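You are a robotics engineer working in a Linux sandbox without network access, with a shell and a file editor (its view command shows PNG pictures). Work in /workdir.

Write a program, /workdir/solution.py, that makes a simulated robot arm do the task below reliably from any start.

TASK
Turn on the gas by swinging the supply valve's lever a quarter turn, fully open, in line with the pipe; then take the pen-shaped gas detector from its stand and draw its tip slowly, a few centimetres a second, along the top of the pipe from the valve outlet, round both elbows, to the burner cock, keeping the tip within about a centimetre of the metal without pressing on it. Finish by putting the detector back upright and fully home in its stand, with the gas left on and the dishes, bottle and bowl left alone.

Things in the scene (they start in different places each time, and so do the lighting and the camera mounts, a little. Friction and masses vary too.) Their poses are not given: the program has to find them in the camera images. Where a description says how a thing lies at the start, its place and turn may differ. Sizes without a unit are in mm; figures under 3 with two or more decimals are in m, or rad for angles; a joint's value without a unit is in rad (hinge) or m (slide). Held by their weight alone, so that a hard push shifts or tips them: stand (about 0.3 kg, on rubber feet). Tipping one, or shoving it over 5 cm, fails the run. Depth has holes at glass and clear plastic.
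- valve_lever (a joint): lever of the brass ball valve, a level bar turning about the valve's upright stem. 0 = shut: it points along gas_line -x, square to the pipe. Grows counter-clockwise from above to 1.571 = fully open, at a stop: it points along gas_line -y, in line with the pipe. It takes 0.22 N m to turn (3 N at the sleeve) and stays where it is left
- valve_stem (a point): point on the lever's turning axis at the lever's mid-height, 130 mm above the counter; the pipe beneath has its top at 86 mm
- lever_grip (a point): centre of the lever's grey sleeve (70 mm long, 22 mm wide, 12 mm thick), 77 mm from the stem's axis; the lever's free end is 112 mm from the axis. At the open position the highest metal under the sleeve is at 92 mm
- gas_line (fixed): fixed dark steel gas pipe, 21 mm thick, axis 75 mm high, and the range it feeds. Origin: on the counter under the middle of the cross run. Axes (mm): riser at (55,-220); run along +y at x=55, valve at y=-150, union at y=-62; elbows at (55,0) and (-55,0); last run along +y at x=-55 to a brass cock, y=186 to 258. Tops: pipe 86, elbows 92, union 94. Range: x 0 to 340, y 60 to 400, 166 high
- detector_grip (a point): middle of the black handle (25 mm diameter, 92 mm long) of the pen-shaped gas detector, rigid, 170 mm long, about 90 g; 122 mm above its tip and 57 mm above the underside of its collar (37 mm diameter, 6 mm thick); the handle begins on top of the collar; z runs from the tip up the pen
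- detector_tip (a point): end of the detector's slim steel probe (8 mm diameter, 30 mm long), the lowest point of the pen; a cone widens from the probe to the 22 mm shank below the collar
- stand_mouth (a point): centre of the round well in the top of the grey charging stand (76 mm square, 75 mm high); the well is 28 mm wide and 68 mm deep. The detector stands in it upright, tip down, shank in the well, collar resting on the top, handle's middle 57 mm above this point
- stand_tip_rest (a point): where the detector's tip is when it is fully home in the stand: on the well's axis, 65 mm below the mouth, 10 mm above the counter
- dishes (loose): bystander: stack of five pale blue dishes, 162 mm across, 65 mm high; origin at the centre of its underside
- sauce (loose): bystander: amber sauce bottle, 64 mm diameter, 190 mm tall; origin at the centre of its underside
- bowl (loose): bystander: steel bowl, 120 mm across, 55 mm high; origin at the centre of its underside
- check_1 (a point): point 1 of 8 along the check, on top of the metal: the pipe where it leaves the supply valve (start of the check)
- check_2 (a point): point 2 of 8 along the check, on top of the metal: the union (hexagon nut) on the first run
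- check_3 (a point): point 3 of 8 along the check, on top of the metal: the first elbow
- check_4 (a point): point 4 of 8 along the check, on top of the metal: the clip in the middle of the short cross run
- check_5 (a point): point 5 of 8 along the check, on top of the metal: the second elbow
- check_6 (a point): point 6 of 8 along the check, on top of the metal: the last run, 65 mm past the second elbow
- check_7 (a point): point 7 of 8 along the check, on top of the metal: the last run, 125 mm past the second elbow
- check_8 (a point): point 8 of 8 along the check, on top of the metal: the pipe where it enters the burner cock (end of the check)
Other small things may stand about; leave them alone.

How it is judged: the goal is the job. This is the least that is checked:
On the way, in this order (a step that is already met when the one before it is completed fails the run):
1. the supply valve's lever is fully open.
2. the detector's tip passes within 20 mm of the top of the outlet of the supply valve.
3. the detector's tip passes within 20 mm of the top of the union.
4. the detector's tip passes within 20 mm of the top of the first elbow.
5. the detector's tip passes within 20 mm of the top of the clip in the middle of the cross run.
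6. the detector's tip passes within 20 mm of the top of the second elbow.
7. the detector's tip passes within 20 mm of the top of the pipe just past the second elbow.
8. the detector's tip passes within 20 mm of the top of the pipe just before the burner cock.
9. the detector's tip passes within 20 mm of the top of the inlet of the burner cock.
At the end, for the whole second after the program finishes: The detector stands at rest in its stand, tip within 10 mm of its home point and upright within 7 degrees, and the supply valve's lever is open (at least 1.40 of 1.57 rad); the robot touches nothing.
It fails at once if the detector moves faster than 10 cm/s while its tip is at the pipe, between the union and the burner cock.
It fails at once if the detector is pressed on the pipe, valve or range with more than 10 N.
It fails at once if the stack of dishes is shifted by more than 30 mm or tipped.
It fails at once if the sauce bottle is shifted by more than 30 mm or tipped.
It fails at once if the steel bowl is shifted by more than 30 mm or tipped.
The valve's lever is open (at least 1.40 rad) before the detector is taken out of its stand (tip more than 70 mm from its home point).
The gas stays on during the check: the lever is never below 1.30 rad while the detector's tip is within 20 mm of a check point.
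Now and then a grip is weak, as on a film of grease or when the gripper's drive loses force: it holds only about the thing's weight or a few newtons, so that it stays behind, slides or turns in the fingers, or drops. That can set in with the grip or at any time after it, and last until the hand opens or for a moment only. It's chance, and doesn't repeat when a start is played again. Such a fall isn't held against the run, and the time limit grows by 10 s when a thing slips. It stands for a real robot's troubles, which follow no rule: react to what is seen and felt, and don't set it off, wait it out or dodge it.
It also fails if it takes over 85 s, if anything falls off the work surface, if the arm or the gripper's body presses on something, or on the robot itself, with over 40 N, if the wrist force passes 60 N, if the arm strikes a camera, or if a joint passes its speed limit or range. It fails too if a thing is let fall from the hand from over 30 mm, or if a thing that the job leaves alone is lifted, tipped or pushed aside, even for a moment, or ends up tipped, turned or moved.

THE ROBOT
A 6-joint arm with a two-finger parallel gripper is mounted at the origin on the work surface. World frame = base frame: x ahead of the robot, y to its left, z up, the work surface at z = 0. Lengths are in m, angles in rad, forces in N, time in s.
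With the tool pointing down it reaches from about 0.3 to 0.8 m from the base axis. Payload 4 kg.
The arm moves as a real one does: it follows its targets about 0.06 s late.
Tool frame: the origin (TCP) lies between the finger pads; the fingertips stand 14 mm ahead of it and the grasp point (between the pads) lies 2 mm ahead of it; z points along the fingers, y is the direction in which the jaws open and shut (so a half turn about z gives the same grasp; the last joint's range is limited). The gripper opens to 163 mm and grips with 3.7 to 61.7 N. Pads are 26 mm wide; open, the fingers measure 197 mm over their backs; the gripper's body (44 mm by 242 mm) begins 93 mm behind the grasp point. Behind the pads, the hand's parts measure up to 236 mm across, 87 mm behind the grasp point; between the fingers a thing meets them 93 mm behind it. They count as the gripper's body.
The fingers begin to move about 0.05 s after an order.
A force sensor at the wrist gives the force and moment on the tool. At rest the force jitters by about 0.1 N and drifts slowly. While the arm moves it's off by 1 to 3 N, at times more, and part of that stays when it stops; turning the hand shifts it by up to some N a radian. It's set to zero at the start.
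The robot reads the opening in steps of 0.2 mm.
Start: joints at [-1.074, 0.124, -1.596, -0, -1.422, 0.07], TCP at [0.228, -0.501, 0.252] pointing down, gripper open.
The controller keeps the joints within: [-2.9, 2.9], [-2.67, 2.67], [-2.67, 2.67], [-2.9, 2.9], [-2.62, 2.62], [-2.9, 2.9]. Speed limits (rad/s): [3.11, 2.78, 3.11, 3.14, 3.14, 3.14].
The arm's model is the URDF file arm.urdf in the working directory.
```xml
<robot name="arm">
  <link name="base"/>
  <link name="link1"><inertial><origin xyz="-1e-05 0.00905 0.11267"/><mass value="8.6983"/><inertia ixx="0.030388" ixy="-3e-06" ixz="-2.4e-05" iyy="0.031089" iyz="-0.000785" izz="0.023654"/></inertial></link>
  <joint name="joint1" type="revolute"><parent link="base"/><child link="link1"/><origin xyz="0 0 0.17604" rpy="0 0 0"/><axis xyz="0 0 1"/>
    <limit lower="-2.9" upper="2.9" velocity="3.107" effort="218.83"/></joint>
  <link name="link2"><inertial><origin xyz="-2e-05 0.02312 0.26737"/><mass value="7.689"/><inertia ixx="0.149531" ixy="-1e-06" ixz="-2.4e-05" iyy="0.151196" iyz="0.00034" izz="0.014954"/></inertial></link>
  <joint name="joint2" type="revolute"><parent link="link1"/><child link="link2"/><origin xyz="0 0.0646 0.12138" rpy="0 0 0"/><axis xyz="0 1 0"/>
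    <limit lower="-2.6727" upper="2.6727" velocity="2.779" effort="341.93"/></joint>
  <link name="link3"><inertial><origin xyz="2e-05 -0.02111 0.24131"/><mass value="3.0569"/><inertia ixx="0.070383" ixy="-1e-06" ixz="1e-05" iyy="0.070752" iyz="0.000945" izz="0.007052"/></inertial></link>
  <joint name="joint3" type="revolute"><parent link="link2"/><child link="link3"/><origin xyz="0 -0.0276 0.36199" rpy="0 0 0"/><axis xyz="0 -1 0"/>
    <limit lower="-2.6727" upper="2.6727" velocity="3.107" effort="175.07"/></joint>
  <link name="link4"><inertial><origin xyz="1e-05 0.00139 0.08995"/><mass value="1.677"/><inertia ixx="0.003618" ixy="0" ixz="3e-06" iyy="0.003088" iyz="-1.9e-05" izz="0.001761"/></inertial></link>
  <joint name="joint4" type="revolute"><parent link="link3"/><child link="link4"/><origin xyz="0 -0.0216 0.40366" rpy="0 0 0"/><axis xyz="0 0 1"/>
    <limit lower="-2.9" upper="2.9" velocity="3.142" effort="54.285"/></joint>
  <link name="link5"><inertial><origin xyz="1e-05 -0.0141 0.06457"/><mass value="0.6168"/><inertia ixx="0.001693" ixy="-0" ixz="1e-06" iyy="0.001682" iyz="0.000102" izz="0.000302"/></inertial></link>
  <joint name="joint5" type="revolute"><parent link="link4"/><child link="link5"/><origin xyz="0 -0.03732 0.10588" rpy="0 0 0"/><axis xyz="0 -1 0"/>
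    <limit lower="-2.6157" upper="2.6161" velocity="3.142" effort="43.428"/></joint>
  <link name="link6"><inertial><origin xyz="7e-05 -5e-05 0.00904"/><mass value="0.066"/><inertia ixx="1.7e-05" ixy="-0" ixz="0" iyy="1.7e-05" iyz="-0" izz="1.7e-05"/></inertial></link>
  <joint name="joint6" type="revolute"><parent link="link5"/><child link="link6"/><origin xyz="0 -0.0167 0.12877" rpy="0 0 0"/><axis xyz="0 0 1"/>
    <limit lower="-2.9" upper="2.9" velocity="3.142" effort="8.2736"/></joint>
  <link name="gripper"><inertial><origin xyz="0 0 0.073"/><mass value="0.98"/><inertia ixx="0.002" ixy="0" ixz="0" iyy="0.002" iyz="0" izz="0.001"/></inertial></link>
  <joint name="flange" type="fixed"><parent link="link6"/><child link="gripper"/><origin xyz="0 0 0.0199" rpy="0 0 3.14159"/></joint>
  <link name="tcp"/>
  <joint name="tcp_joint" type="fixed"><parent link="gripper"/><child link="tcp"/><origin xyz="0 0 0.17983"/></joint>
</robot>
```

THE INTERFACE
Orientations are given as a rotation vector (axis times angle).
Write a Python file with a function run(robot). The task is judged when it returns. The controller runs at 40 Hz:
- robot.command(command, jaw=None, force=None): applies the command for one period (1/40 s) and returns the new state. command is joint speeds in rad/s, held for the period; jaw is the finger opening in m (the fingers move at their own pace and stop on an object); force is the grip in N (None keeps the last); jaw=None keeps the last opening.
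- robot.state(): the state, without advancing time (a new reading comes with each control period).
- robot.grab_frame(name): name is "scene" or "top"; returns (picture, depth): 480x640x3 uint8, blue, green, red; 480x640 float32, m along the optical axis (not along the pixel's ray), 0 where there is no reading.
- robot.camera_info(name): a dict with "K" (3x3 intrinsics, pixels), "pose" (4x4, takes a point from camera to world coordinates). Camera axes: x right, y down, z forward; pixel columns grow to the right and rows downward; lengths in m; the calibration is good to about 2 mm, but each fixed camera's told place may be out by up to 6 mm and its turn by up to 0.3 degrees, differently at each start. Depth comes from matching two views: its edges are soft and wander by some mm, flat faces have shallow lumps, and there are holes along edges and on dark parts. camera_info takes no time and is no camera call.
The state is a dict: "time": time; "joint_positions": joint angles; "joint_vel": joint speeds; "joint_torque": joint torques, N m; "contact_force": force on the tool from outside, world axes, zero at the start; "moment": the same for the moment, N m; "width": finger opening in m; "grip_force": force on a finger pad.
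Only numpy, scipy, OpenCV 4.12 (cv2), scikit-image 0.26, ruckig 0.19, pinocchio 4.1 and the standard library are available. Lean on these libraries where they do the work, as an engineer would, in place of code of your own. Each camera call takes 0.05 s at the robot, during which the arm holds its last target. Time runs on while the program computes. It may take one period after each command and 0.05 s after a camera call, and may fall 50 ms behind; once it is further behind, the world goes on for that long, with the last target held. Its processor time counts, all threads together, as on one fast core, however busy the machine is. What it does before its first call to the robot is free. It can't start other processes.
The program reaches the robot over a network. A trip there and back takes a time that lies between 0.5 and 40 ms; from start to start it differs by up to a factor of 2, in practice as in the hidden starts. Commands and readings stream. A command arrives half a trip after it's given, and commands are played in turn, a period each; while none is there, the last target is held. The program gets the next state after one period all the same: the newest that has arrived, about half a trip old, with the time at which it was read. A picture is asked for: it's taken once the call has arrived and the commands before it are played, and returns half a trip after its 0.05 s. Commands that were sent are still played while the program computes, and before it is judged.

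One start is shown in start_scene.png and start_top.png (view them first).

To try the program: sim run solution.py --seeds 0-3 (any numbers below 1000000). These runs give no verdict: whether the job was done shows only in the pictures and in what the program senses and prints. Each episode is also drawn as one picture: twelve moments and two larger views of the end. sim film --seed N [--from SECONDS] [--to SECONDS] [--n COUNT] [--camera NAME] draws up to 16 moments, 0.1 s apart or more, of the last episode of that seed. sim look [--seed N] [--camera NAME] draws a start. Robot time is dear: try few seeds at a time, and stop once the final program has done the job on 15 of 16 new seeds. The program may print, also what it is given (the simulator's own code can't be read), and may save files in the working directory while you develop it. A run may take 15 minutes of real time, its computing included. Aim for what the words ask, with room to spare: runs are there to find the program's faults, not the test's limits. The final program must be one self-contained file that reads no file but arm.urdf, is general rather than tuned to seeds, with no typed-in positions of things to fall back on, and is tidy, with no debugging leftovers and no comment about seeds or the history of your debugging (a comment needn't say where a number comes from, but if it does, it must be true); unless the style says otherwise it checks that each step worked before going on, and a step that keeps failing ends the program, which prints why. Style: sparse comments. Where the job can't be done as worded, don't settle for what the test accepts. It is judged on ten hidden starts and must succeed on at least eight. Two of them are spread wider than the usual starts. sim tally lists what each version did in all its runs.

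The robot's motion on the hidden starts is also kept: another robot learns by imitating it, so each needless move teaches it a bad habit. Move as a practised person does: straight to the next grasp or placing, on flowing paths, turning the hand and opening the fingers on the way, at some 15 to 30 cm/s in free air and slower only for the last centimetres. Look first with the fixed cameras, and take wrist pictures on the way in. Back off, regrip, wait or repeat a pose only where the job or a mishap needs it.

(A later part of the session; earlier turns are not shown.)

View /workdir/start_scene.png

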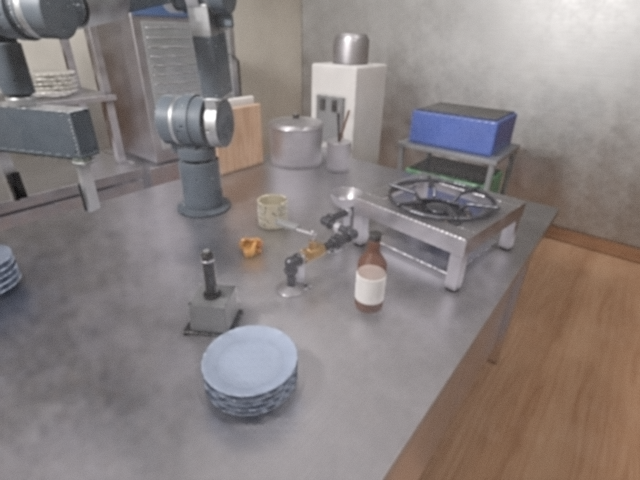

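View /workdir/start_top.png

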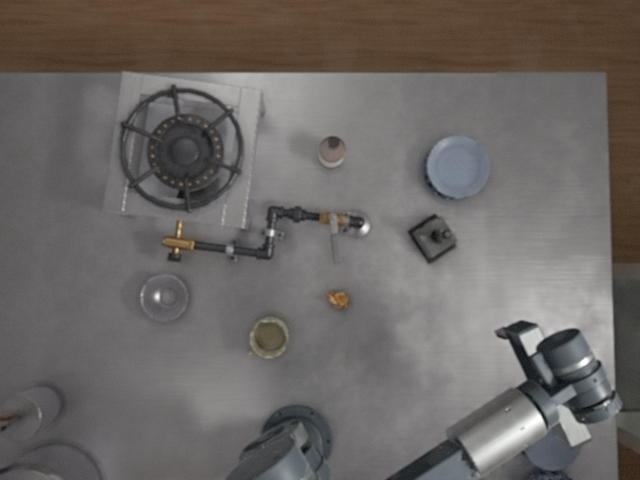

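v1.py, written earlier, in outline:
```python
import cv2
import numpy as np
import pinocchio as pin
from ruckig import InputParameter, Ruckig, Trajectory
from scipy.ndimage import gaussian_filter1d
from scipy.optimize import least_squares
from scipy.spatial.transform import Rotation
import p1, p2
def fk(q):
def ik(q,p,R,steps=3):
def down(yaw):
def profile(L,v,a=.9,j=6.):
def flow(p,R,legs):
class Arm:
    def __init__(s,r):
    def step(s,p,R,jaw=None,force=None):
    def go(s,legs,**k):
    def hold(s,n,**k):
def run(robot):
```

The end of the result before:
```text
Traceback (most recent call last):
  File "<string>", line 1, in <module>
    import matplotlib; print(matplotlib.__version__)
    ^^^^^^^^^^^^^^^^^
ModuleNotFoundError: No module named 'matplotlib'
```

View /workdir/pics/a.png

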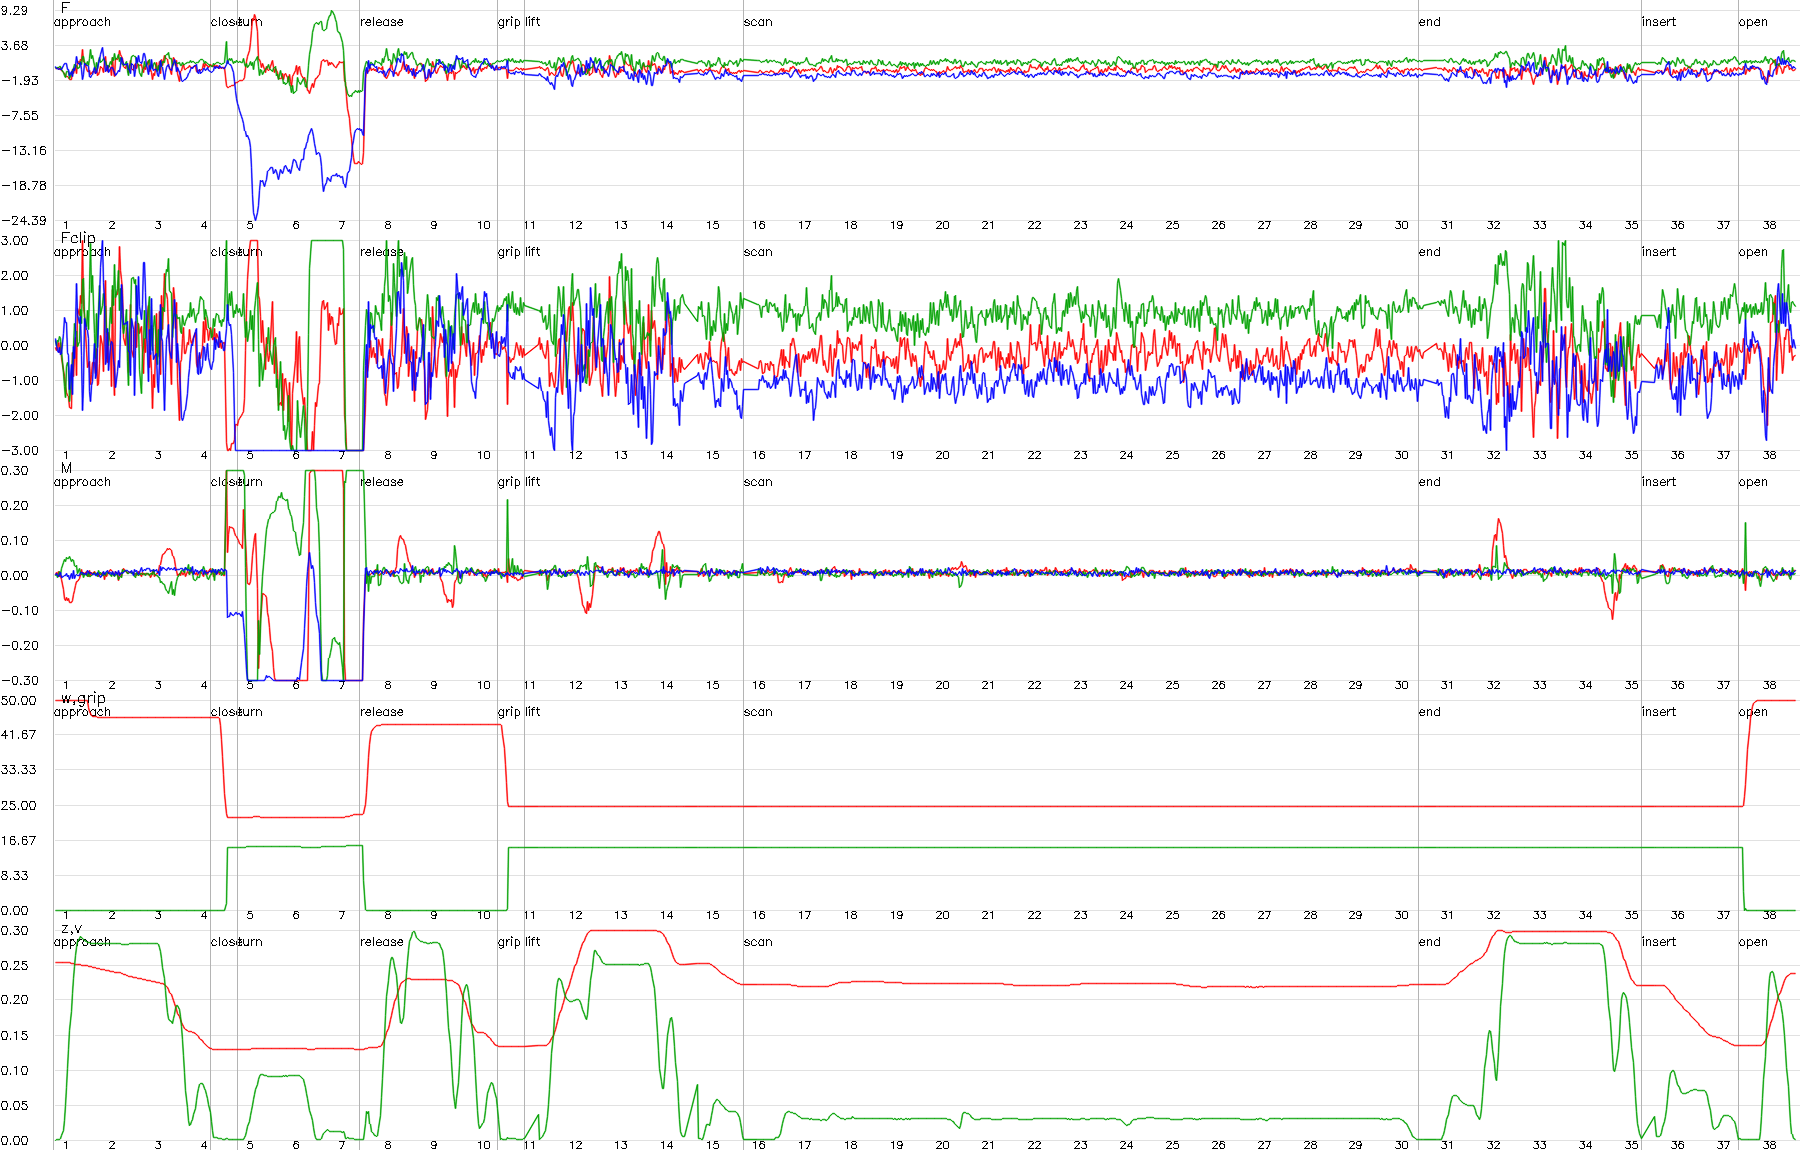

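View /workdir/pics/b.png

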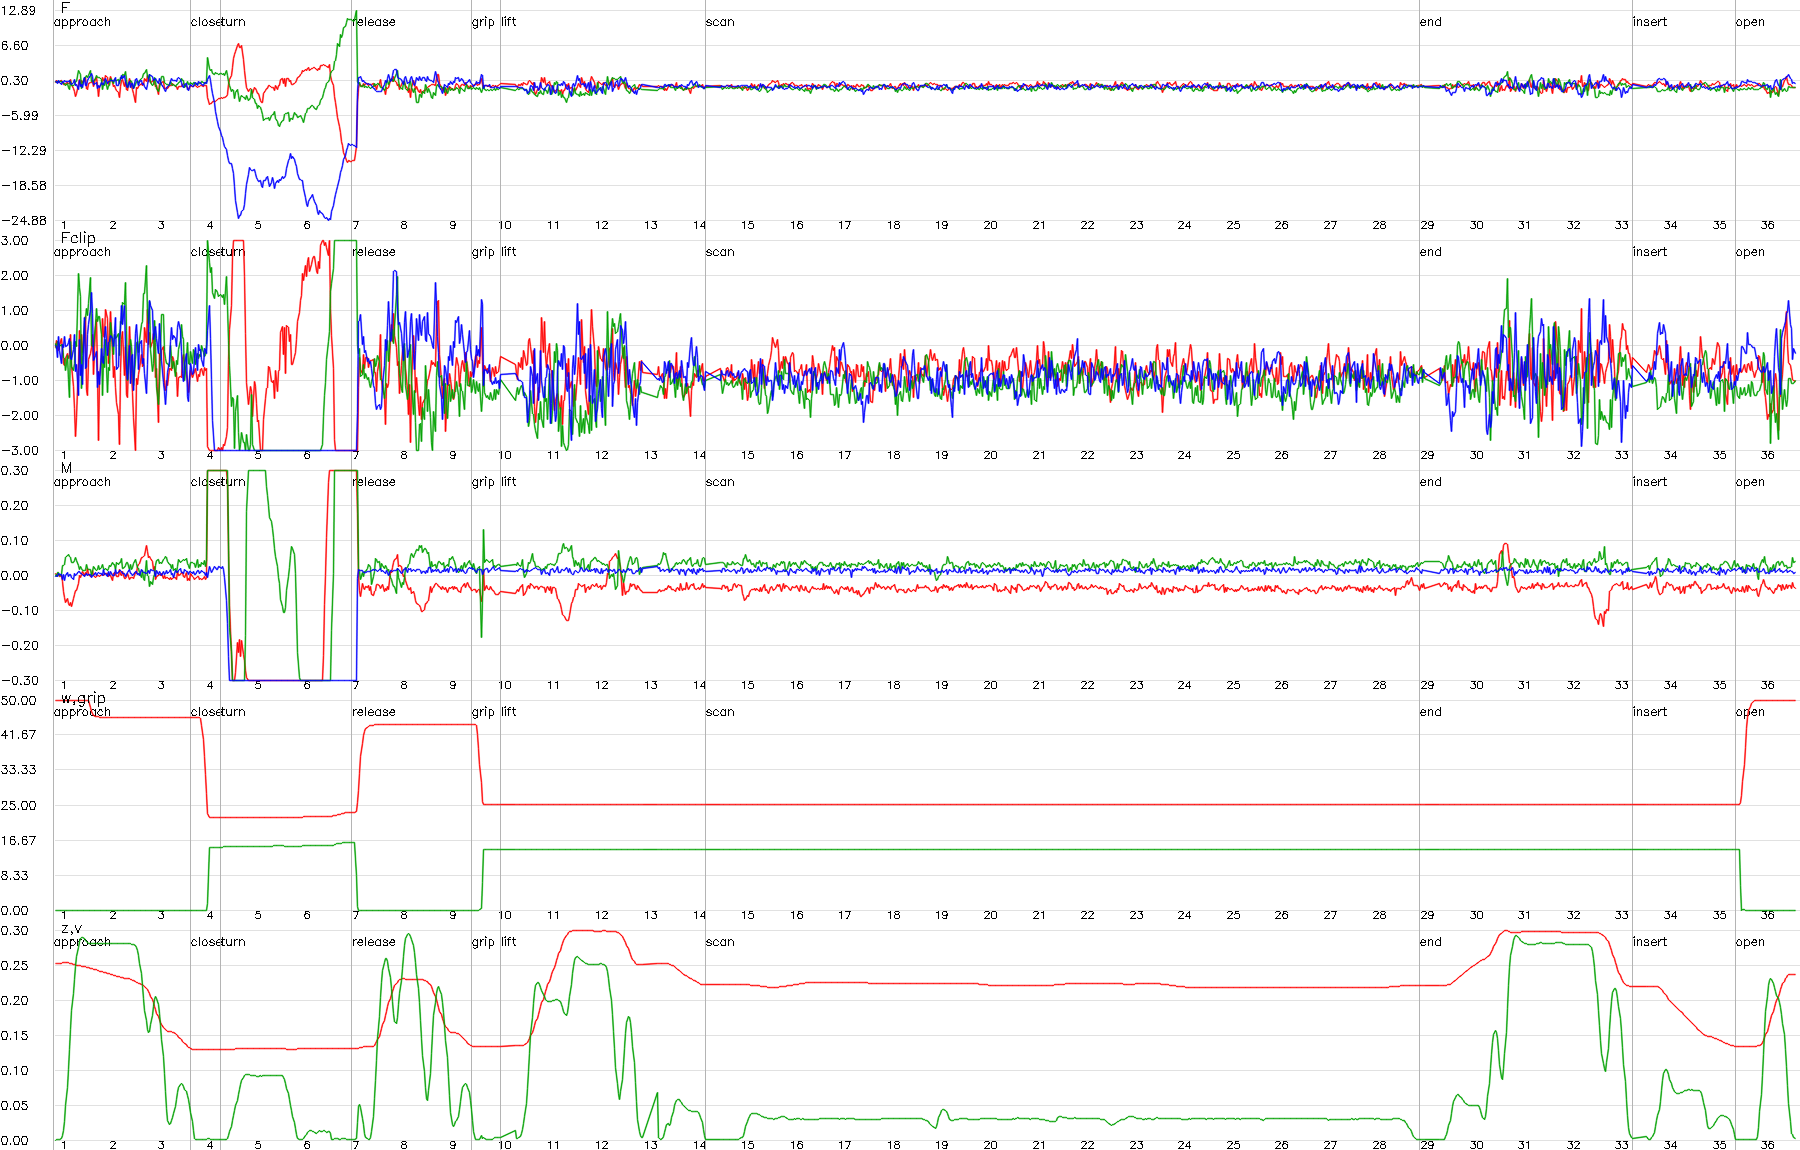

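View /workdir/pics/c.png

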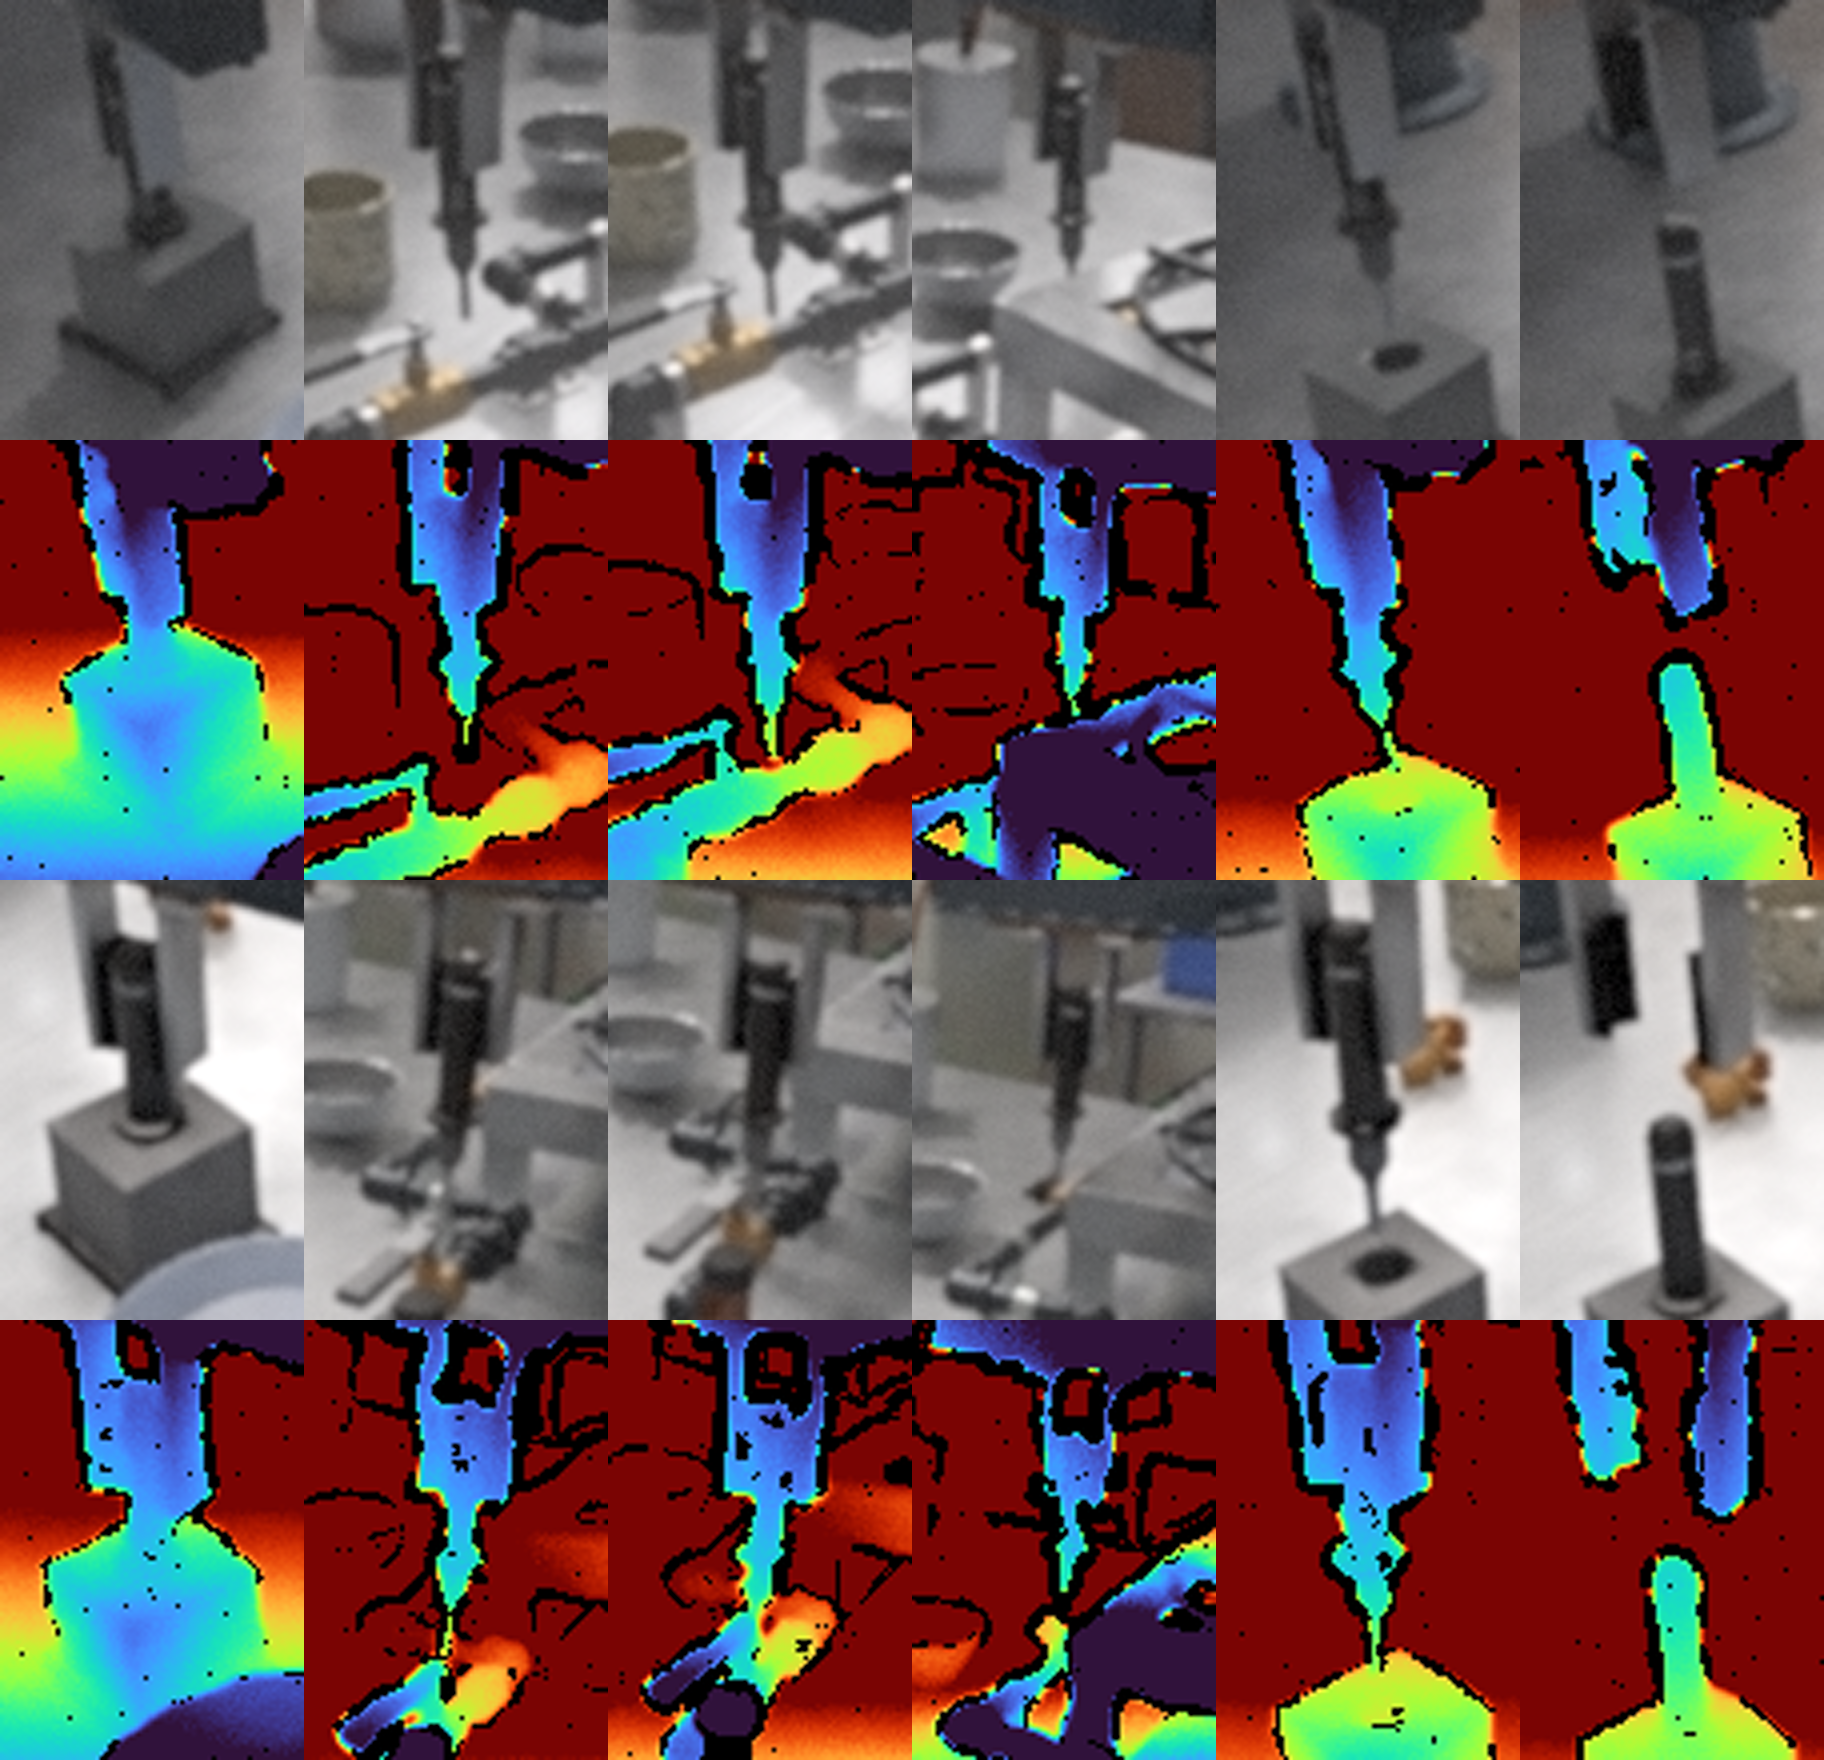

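```bash
cd /workdir; cat > tr.py <<'E'
import pickle,sys,numpy as np
from v1 import fk
np.set_printoptions(precision=2,suppress=True,linewidth=200)
d=pickle.load(open(f"data/r{sys.argv[1]}.pkl","rb")); L=d["log"]
q0=d["frames"][5][1]["joint_positions"]; Q=q0+np.cumsum([l[0] for l in L],0)/40
print(d["marks"]); 
for k in list(range(100,420,6))+list(range(420,len(L),25)):
    s=L[k][2]; j=max(k-4,0)
    print("%.2f"%s["time"],(fk(s["joint_positions"])[0]-fk(Q[j])[0])*1e3,(s["joint_positions"]-Q[j])*1e3,s["contact_force"],s["moment"],round(s["width"]*1e3,1),"z%.1f"%(fk(Q[k])[0][2]*1e3))
E
python tr.py 97526
```

```text
[('approach', 0.8083), ('close', 4.2083), ('turn', 4.8083), ('release', 7.4583), ('grip', 10.4583), ('lift', 11.0583), ('scan', 15.825), ('end', 30.5167), ('insert', 35.3583), ('open', 37.4833)]
3.33 [0.9  2.1  1.05] [ 3.6  -1.98 -0.14  0.05  2.28 -0.17] [ 0.02  1.55 -0.17] [ 0.08 -0.04  0.02] 45.9 z192.8
3.48 [2.02 0.9  1.39] [ 1.36 -0.76  1.95  0.05  3.12  0.18] [ 1.21  0.87 -0.49] [ 0.01 -0.02  0.02] 45.9 z167.0
3.63 [-0.63  0.73 -0.33] [ 1.31 -1.55 -2.5   0.05  1.13  0.04] [ 0.51  0.63 -2.08] [0.   0.01 0.01] 45.9 z155.4
3.78 [0.23 0.78 0.19] [ 1.32 -0.39 -0.05  0.05  0.58  0.02] [ 0.15  1.21 -0.24] [0.01 0.02 0.01] 45.9 z149.0
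3.93 [2.18 0.89 2.67] [ 1.32 -2.28  2.84  0.05  1.27  0.01] [-0.63  0.89 -0.78] [-0.   -0.01  0.01] 45.9 z140.0
4.08 [0.62 0.8  0.2 ] [1.32 0.02 0.44 0.04 1.19 0.01] [ 0.08  0.74 -0.08] [0.01 0.01 0.01] 45.9 z131.5
4.23 [-0.12  0.7  -0.79] [1.22 1.45 0.09 0.05 0.22 0.  ] [ 0.34  0.21 -0.69] [0.01 0.   0.01] 45.9 z130.0
4.38 [-0.18  0.29 -0.83] [ 0.5   1.59  0.17  0.05 -0.01  0.  ] [ 0.19  0.85 -0.08] [0.01 0.02 0.02] 45.9 z130.0
4.53 [-0.17  0.09 -0.82] [ 0.15  1.59  0.18  0.05 -0.    0.  ] [ 0.06  0.8  -0.16] [-0.    0.    0.02] 27.8 z130.0
4.68 [-0.24  0.03 -0.84] [ 0.05  1.56  0.11  0.06 -0.1   0.06] [-2.82  1.54  0.29] [ 0.14  0.62 -0.11] 22.0 z130.0
4.83 [-0.24  0.04 -0.72] [ 0.05  1.24 -0.02  0.08 -0.08  0.07] [-2.16  0.94 -6.24] [ 0.1   0.49 -0.11] 22.0 z130.0
4.98 [-0.2   0.   -0.64] [-0.03  1.08 -0.03  0.09 -0.01 -2.68] [ -0.15   0.22 -10.27] [ 0.1   0.02 -0.22] 22.0 z130.0
5.13 [-0.2  -0.1  -0.43] [-0.22 -1.44 -2.63  0.1   2.82 -8.96] [  7.88   0.83 -20.35] [ 0.06 -1.22 -0.42] 22.0 z130.0
5.28 [-0.35 -0.35 -0.42] [ -0.63  -3.13  -4.68   0.09   4.73 -11.59] [  1.31  -1.2  -19.73] [-0.19 -0.23 -0.41] 22.3 z130.0
5.43 [-0.39 -0.75 -0.46] [ -1.33  -2.25  -3.73   0.09   3.64 -11.03] [  0.22   0.01 -17.87] [-0.07  0.13 -0.29] 22.0 z130.0
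5.58 [-0.37 -0.83 -0.47] [ -1.44  -1.93  -3.37   0.07   3.33 -10.74] [  0.01  -0.09 -16.87] [-0.26  0.18 -0.31] 22.0 z129.9
5.73 [-0.34 -0.91 -0.47] [ -1.55  -1.64  -3.05   0.06   3.1  -10.45] [ -1.66  -0.46 -16.22] [-0.51  0.22 -0.33] 22.0 z129.9
5.88 [-0.23 -0.99 -0.48] [ -1.65  -1.32  -2.69   0.04   3.05 -10.25] [ -1.47  -2.32 -16.34] [-0.66  0.21 -0.31] 22.0 z129.9
6.03 [-0.07 -1.01 -0.48] [ -1.64  -1.05  -2.37   0.03   3.18 -10.08] [ -1.05  -4.06 -14.66] [-0.74  0.13 -0.32] 22.0 z129.9
6.18 [ 0.1  -0.97 -0.48] [-1.52 -0.84 -2.11  0.03  3.38 -9.34] [ -0.66  -2.63 -15.39] [-0.71  0.06 -0.27] 22.0 z129.9
6.33 [ 0.27 -0.93 -0.57] [-1.43  0.15 -0.98  0.03  2.67 -3.97] [ -3.61  -1.76 -11.79] [-0.48  0.48  0.01] 22.0 z129.9
6.48 [ 0.06 -1.   -0.57] [-1.61 -0.13 -1.34  0.2   2.44  0.77] [ -2.29   6.98 -12.11] [ 1.28  0.36 -0.02] 22.0 z129.9
6.63 [-0.29 -1.24 -0.49] [-2.02 -1.17 -2.57  0.22  2.78 -1.31] [  1.01   7.37 -15.83] [ 1.35 -0.28 -0.33] 22.0 z129.9
6.78 [-0.41 -1.58 -0.46] [-2.76 -2.34 -4.04  0.7   4.16 -0.52] [  0.43   7.86 -17.71] [ 1.37 -0.24 -0.33] 22.0 z129.9
6.93 [-0.41 -1.89 -0.47] [-3.42 -1.99 -3.55  1.11  3.74 -0.53] [  0.01   7.79 -17.27] [ 1.32 -0.19 -0.33] 22.0 z129.9
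7.08 [-0.42 -2.24 -0.45] [-3.92 -2.   -3.55  1.05  3.8  -0.62] [  0.89   4.07 -17.34] [ 0.67 -0.26 -0.35] 22.0 z129.9
7.23 [-1.56 -2.38 -0.44] [-4.09 -0.97 -2.15  0.8  -1.19 -0.65] [ -8.07  -4.63 -16.47] [-0.81  1.33 -0.52] 22.3 z129.9
7.38 [-2.95 -2.27 -0.6 ] [-3.84 -0.47 -1.84  0.42 -5.68  1.13] [-15.35  -3.65  -9.97] [-0.7   2.71 -0.44] 22.7 z129.9
7.53 [-2.95 -2.26 -0.6 ] [-3.83 -0.32 -1.65  0.41 -5.89  0.44] [-15.25  -3.66 -10.45] [-0.7   2.68 -0.44] 22.7 z129.9
7.68 [ 0.56 -1.52  1.46] [-2.45 -0.43  2.45  0.44 -1.57 -1.21] [-0.28  0.12 -0.06] [0.   0.   0.01] 39.4 z130.0
7.83 [ 1.34 -0.54  1.65] [-0.93 -0.1   3.32  0.45 -0.63 -1.21] [-0.54  0.98  0.21] [0.   0.01 0.01] 43.8 z135.3
7.98 [-0.23 -0.05 -1.18] [-0.3   2.53  1.08  0.45 -0.97 -0.97] [-0.87  0.89 -0.39] [0.01 0.02 0.  ] 44.1 z158.6
8.13 [0.29 0.05 1.26] [-0.11  0.13  2.77  0.44 -2.8  -0.83] [ 0.22  1.25 -0.35] [ 0.01  0.   -0.  ] 44.1 z192.6
8.28 [2.24 1.62 4.75] [ 2.39 -2.88  5.69  0.45 -1.71 -0.66] [-1.24  2.44  1.49] [ 0.07 -0.    0.01] 44.1 z218.0
8.43 [3.04 2.68 4.71] [ 4.14 -2.55  6.01  0.46  0.3  -3.26] [-0.25  2.65  0.33] [0.09 0.03 0.02] 44.1 z224.9
8.58 [ 2.49 -0.07  3.85] [ 0.16 -1.07  6.27  0.44 -0.32 -4.07] [-0.03  2.43 -0.49] [0.02 0.01 0.01] 44.1 z224.9
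8.73 [ 0.68 -1.49  2.59] [-2.04 -0.75  4.15  0.01 -2.07 -3.86] [ 0.47  0.41 -0.9 ] [0.   0.01 0.01] 44.1 z224.9
8.88 [-0.15 -1.57  2.59] [-2.37 -2.69  1.63  0.   -1.52 -3.85] [-0.74 -0.07 -0.43] [0.   0.01 0.01] 44.1 z224.9
9.03 [-0.31 -1.53  2.89] [-2.35 -4.72 -0.45  0.01  0.38 -3.81] [-0.31  0.26 -0.78] [0.01 0.01 0.02] 44.1 z224.9
9.18 [-0.15 -1.6   2.97] [-2.31 -4.04  0.56  0.01  0.14 -3.69] [-0.12  1.4   0.52] [0.01 0.01 0.01] 44.1 z224.9
9.33 [-0.13 -1.83  2.7 ] [-2.53 -3.11  1.2  -0.01  0.21 -1.91] [-0.8  -0.26  0.43] [-0.06  0.02  0.02] 44.1 z224.9
9.48 [ 0.14 -1.99  1.72] [-2.51 -0.83  2.28 -0.01  0.55 -0.22] [-0.47  0.28  0.12] [-0.09  0.    0.  ] 44.1 z219.6
9.63 [ 2.13 -1.64  3.88] [-0.69 -1.17  6.1   0.    0.46  0.08] [-0.55  0.53  1.5 ] [-0.01 -0.02  0.01] 44.1 z197.3
9.78 [ 0.75 -0.92  1.84] [-0.69 -2.19  0.7   0.    1.77 -0.06] [-0.32  0.08  1.24] [0.   0.02 0.01] 44.1 z169.5
9.93 [-0.82 -0.1  -1.01] [-0.69  0.19 -1.78  0.01  0.5  -0.06] [ 0.07  1.2  -1.33] [0.01 0.01 0.01] 44.1 z155.1
10.08 [-0.35 -0.34 -0.87] [-0.69  1.49  0.3   0.01 -0.16 -0.06] [ 0.27  0.9  -0.01] [0.01 0.   0.01] 44.1 z149.4
10.23 [ 1.66 -1.39  2.96] [-0.69 -1.88  3.41  0.    0.91 -0.06] [-0.07  0.61  1.46] [-0.01 -0.01  0.01] 44.1 z140.4
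10.38 [ 0.31 -0.68  0.58] [-0.68 -0.36  0.68  0.01  0.74 -0.06] [ 0.13  0.68 -0.02] [0.01 0.   0.01] 44.1 z134.1
10.53 [-0.54 -0.24 -1.11] [-0.69  1.55 -0.12  0.   -0.09 -0.06] [ 0.03  1.01 -0.2 ] [ 0.   -0.    0.01] 44.1 z133.9
10.68 [-0.56 -0.32 -1.07] [-0.71  1.53 -0.1  -0.21 -0.08 -0.06] [-1.7   0.68  1.17] [-0.02  0.22  0.01] 25.8 z133.9
10.83 [-0.42 -0.13 -1.1 ] [-0.3   1.55 -0.13 -0.34  0.05 -0.06] [-0.3   0.94 -0.97] [-0.01  0.03  0.01] 24.6 z133.9
10.98 [-0.33  0.   -1.09] [-0.07  1.54 -0.13 -0.34  0.05 -0.06] [-0.16  0.99 -0.74] [-0.    0.02  0.01] 24.6 z133.9
11.40 [-0.07 -0.07 -0.07] [ 0.02  0.06 -0.09 -0.34  0.05 -0.06] [-0.11  0.94 -1.12] [0.01 0.01 0.  ] 24.6 z134.4
11.55 [ 0.79 -0.51 -0.11] [ 0.02  0.46  0.38 -0.33  2.52 -0.06] [ 0.14  0.51 -1.33] [-0.02 -0.04  0.01] 24.6 z144.9
11.60 [ 0.36 -0.29 -0.49] [ 0.01  0.92  0.23 -0.33  1.47 -0.06] [-1.17  1.15 -2.37] [-0.01  0.    0.01] 24.6 z152.6
12.22 [ 0.93 -0.58  4.24] [ 0.04 -2.61  4.79 -0.34 -2.23 -0.23] [-0.84  1.58  0.49] [-0.01  0.01  0.01] 24.6 z275.7
12.85 [0.46 3.07 3.6 ] [ 4.93 -4.78  0.98 -0.34 -3.11  3.31] [-0.03  1.25 -0.93] [ 0.01 -0.01  0.01] 24.6 z293.9
13.47 [-0.09  3.09  3.55] [ 5.06 -4.21  1.73 -0.34 -3.29  3.37] [-1.44 -0.19 -0.81] [ 0.01 -0.01  0.  ] 24.6 z293.9
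14.10 [1.36 1.93 3.75] [ 2.87 -1.93  4.87 -0.33 -0.66 -0.28] [-0.26  1.9   0.26] [ 0.07 -0.02  0.01] 24.6 z273.3
15.00 [1.04 0.03 0.93] [ 0.01  0.35  2.24 -0.33  0.59  0.01] [-0.22  0.5  -0.8 ] [0.01 0.03 0.  ] 24.6 z246.2
15.62 [ 0.6  -0.04  0.34] [ 0.    0.1   0.77 -0.34  0.86  0.01] [-0.86  0.84 -1.36] [0.01 0.01 0.01] 24.6 z221.6
16.52 [ 0.22 -0.83 -0.03] [-1.15  0.46  0.49 -0.34 -0.03  0.25] [-0.94  0.98 -1.23] [0.01 0.01 0.01] 24.6 z220.3
17.14 [0.55 0.24 0.75] [ 0.41 -0.08  1.34 -0.33  0.    0.52] [-0.51  1.1  -1.29] [0.01 0.01 0.01] 24.6 z217.4
17.77 [-0.14  0.18 -1.  ] [ 0.48  1.07 -0.65 -0.34  0.68  0.49] [-0.89  0.96 -1.04] [0.02 0.   0.01] 24.6 z222.9
18.39 [0.48 0.49 1.33] [ 0.54 -1.2   1.11  0.11  0.04  0.54] [ 0.29  0.71 -1.25] [0.01 0.01 0.01] 24.6 z223.9
19.02 [0.26 0.45 0.62] [ 0.52 -0.06  1.17  0.1  -0.43  0.53] [-0.42  0.65 -1.09] [-0.    0.    0.01] 24.6 z223.1
19.64 [0.16 0.43 0.58] [ 0.52  0.09  1.27  0.1  -0.79  0.53] [-0.99  0.2  -0.65] [0.01 0.01 0.01] 24.6 z221.9
20.27 [0.74 0.61 0.59] [0.52 0.11 1.32 0.11 1.03 0.51] [ 0.18  1.43 -1.39] [0.01 0.   0.01] 24.6 z221.9
20.89 [0.13 0.06 1.06] [-0.02 -1.46  0.27  0.1  -0.25  0.12] [-0.79  0.08 -1.33] [0.01 0.01 0.01] 24.6 z221.9
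21.52 [0.13 0.15 0.61] [ 0.11 -1.01 -0.04  0.11  0.32  0.11] [-0.68  1.16 -1.19] [0.01 0.   0.01] 24.6 z220.4
22.14 [0.13 0.15 0.66] [ 0.12 -1.04  0.06  0.1   0.19  0.12] [ 0.05  1.36 -1.49] [0.01 0.   0.  ] 24.6 z218.9
22.77 [0.09 0.15 0.59] [ 0.13 -0.97  0.05  0.11  0.11  0.13] [-0.3   0.94 -0.57] [ 0.01  0.   -0.  ] 24.6 z219.4
23.39 [0.15 0.17 0.66] [ 0.13 -1.01  0.18  0.11  0.13  0.14] [-0.49  0.8  -0.96] [0.01 0.   0.  ] 24.6 z221.9
24.02 [0.11 0.16 0.61] [ 0.15 -1.01  0.12  0.1   0.07  0.21] [-0.22  1.55 -1.43] [-0.    0.01  0.01] 24.6 z222.0
24.64 [-0.36  0.32 -0.03] [ 0.72 -0.95 -1.09  0.11  0.48  0.6 ] [-0.19  0.96 -1.68] [ 0.   -0.01 -0.  ] 24.6 z222.0
25.27 [0.26 0.5  0.56] [ 0.59  0.15  1.29  0.11 -0.42  0.58] [ 0.03  0.82 -0.61] [0.01 0.01 0.  ] 24.6 z220.1
25.89 [0.37 0.56 0.57] [ 0.58  0.23  1.41  0.1  -0.13  0.59] [-0.13  1.32 -1.33] [0.   0.02 0.  ] 24.6 z217.0
26.52 [0.85 0.82 0.59] [0.58 0.24 1.46 0.1  1.5  0.58] [ 0.02  0.86 -1.23] [0.   0.01 0.01] 24.6 z217.0
27.14 [0.44 0.64 0.58] [0.56 0.28 1.49 0.1  0.13 0.57] [-0.31  0.67 -1.13] [-0.    0.    0.01] 24.6 z217.0
27.77 [0.45 0.51 0.6 ] [ 0.55  0.3   1.52 -0.31 -0.04  0.55] [-0.66  0.98 -1.03] [0.02 0.   0.01] 24.6 z217.0
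28.39 [0.45 0.52 0.61] [ 0.54  0.32  1.56 -0.31 -0.05  0.54] [-0.01  0.22 -0.9 ] [0.01 0.   0.  ] 24.6 z217.0
29.02 [0.44 0.54 0.6 ] [ 0.52  0.35  1.6  -0.31 -0.06  0.53] [ 0.14  0.88 -1.2 ] [0.01 0.   0.01] 24.6 z217.0
29.64 [0.43 0.55 0.6 ] [ 0.51  0.38  1.63 -0.31 -0.08  0.51] [-0.02  0.87 -1.34] [ 0.01 -0.    0.01] 24.6 z217.0
30.27 [0.48 0.58 0.71] [ 0.46  0.37  1.83 -0.31 -0.12  0.24] [-0.05  1.18 -1.06] [0.02 0.01 0.01] 24.6 z219.8
31.16 [-0.28 -0.26 -1.17] [ 0.09  2.24  0.33 -0.3  -1.1   0.03] [-0.74  0.82 -2.11] [0.01 0.02 0.01] 24.6 z229.1
31.78 [0.6  0.39 1.32] [ 0.09 -0.21  2.33 -0.3  -0.66  0.02] [-0.23  1.   -0.69] [0.01 0.01 0.01] 24.6 z258.3
32.41 [-0.43 -0.46  1.71] [-0.09 -1.37  1.74 -0.3  -3.75 -4.16] [-0.55  2.69 -2.03] [0.06 0.03 0.01] 24.6 z294.0
33.03 [-0.63 -2.37  2.44] [-3.7  -4.03  0.47 -0.31 -3.95 -4.56] [-1.79  1.91 -0.72] [0.01 0.   0.02] 24.6 z294.0
33.66 [-1.65 -2.15  1.94] [-3.82 -6.2  -2.95 -0.3  -1.1  -4.36] [ 0.21  2.93 -0.16] [ 0.01 -0.    0.01] 24.6 z294.0
34.28 [-1.31 -1.82  2.15] [-3.31 -4.25 -0.95 -0.31 -0.63 -3.47] [-1.66  0.42 -0.94] [0.01 0.   0.  ] 24.6 z293.9
34.91 [ 1.06 -1.66  2.94] [-1.29 -1.94  3.13 -0.31  1.89  0.19] [ 0.63 -0.15  0.24] [-0.01 -0.05  0.01] 24.6 z251.2
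35.81 [ 0.43 -0.54  0.91] [-0.49 -0.42  1.26  0.15  0.35  0.01] [-0.43  1.12 -0.58] [0.02 0.03 0.01] 24.6 z214.2
36.43 [ 0.61 -0.27  0.  ] [-0.    0.4   0.56  0.15  1.44  0.  ] [-0.13  0.05 -1.1 ] [0.01 0.01 0.  ] 24.6 z170.5
37.06 [ 0.89 -0.41  0.93] [-0.   -0.23  1.58  0.15  0.67  0.01] [-0.91  0.55 -0.72] [ 0.01 -0.01  0.01] 24.6 z141.3
37.68 [ 0.17 -0.04 -0.2 ] [-0.    0.69  0.58  0.14  0.05  0.  ] [-0.09  0.92 -0.01] [ 0. -0.  0.] 38.3 z133.9
38.31 [ 0.76 -0.35  3.  ] [-0.   -2.11  3.14  0.14 -2.11  0.  ] [-1.    0.61  0.21] [-0.01  0.    0.01] 50.1 z211.3
```

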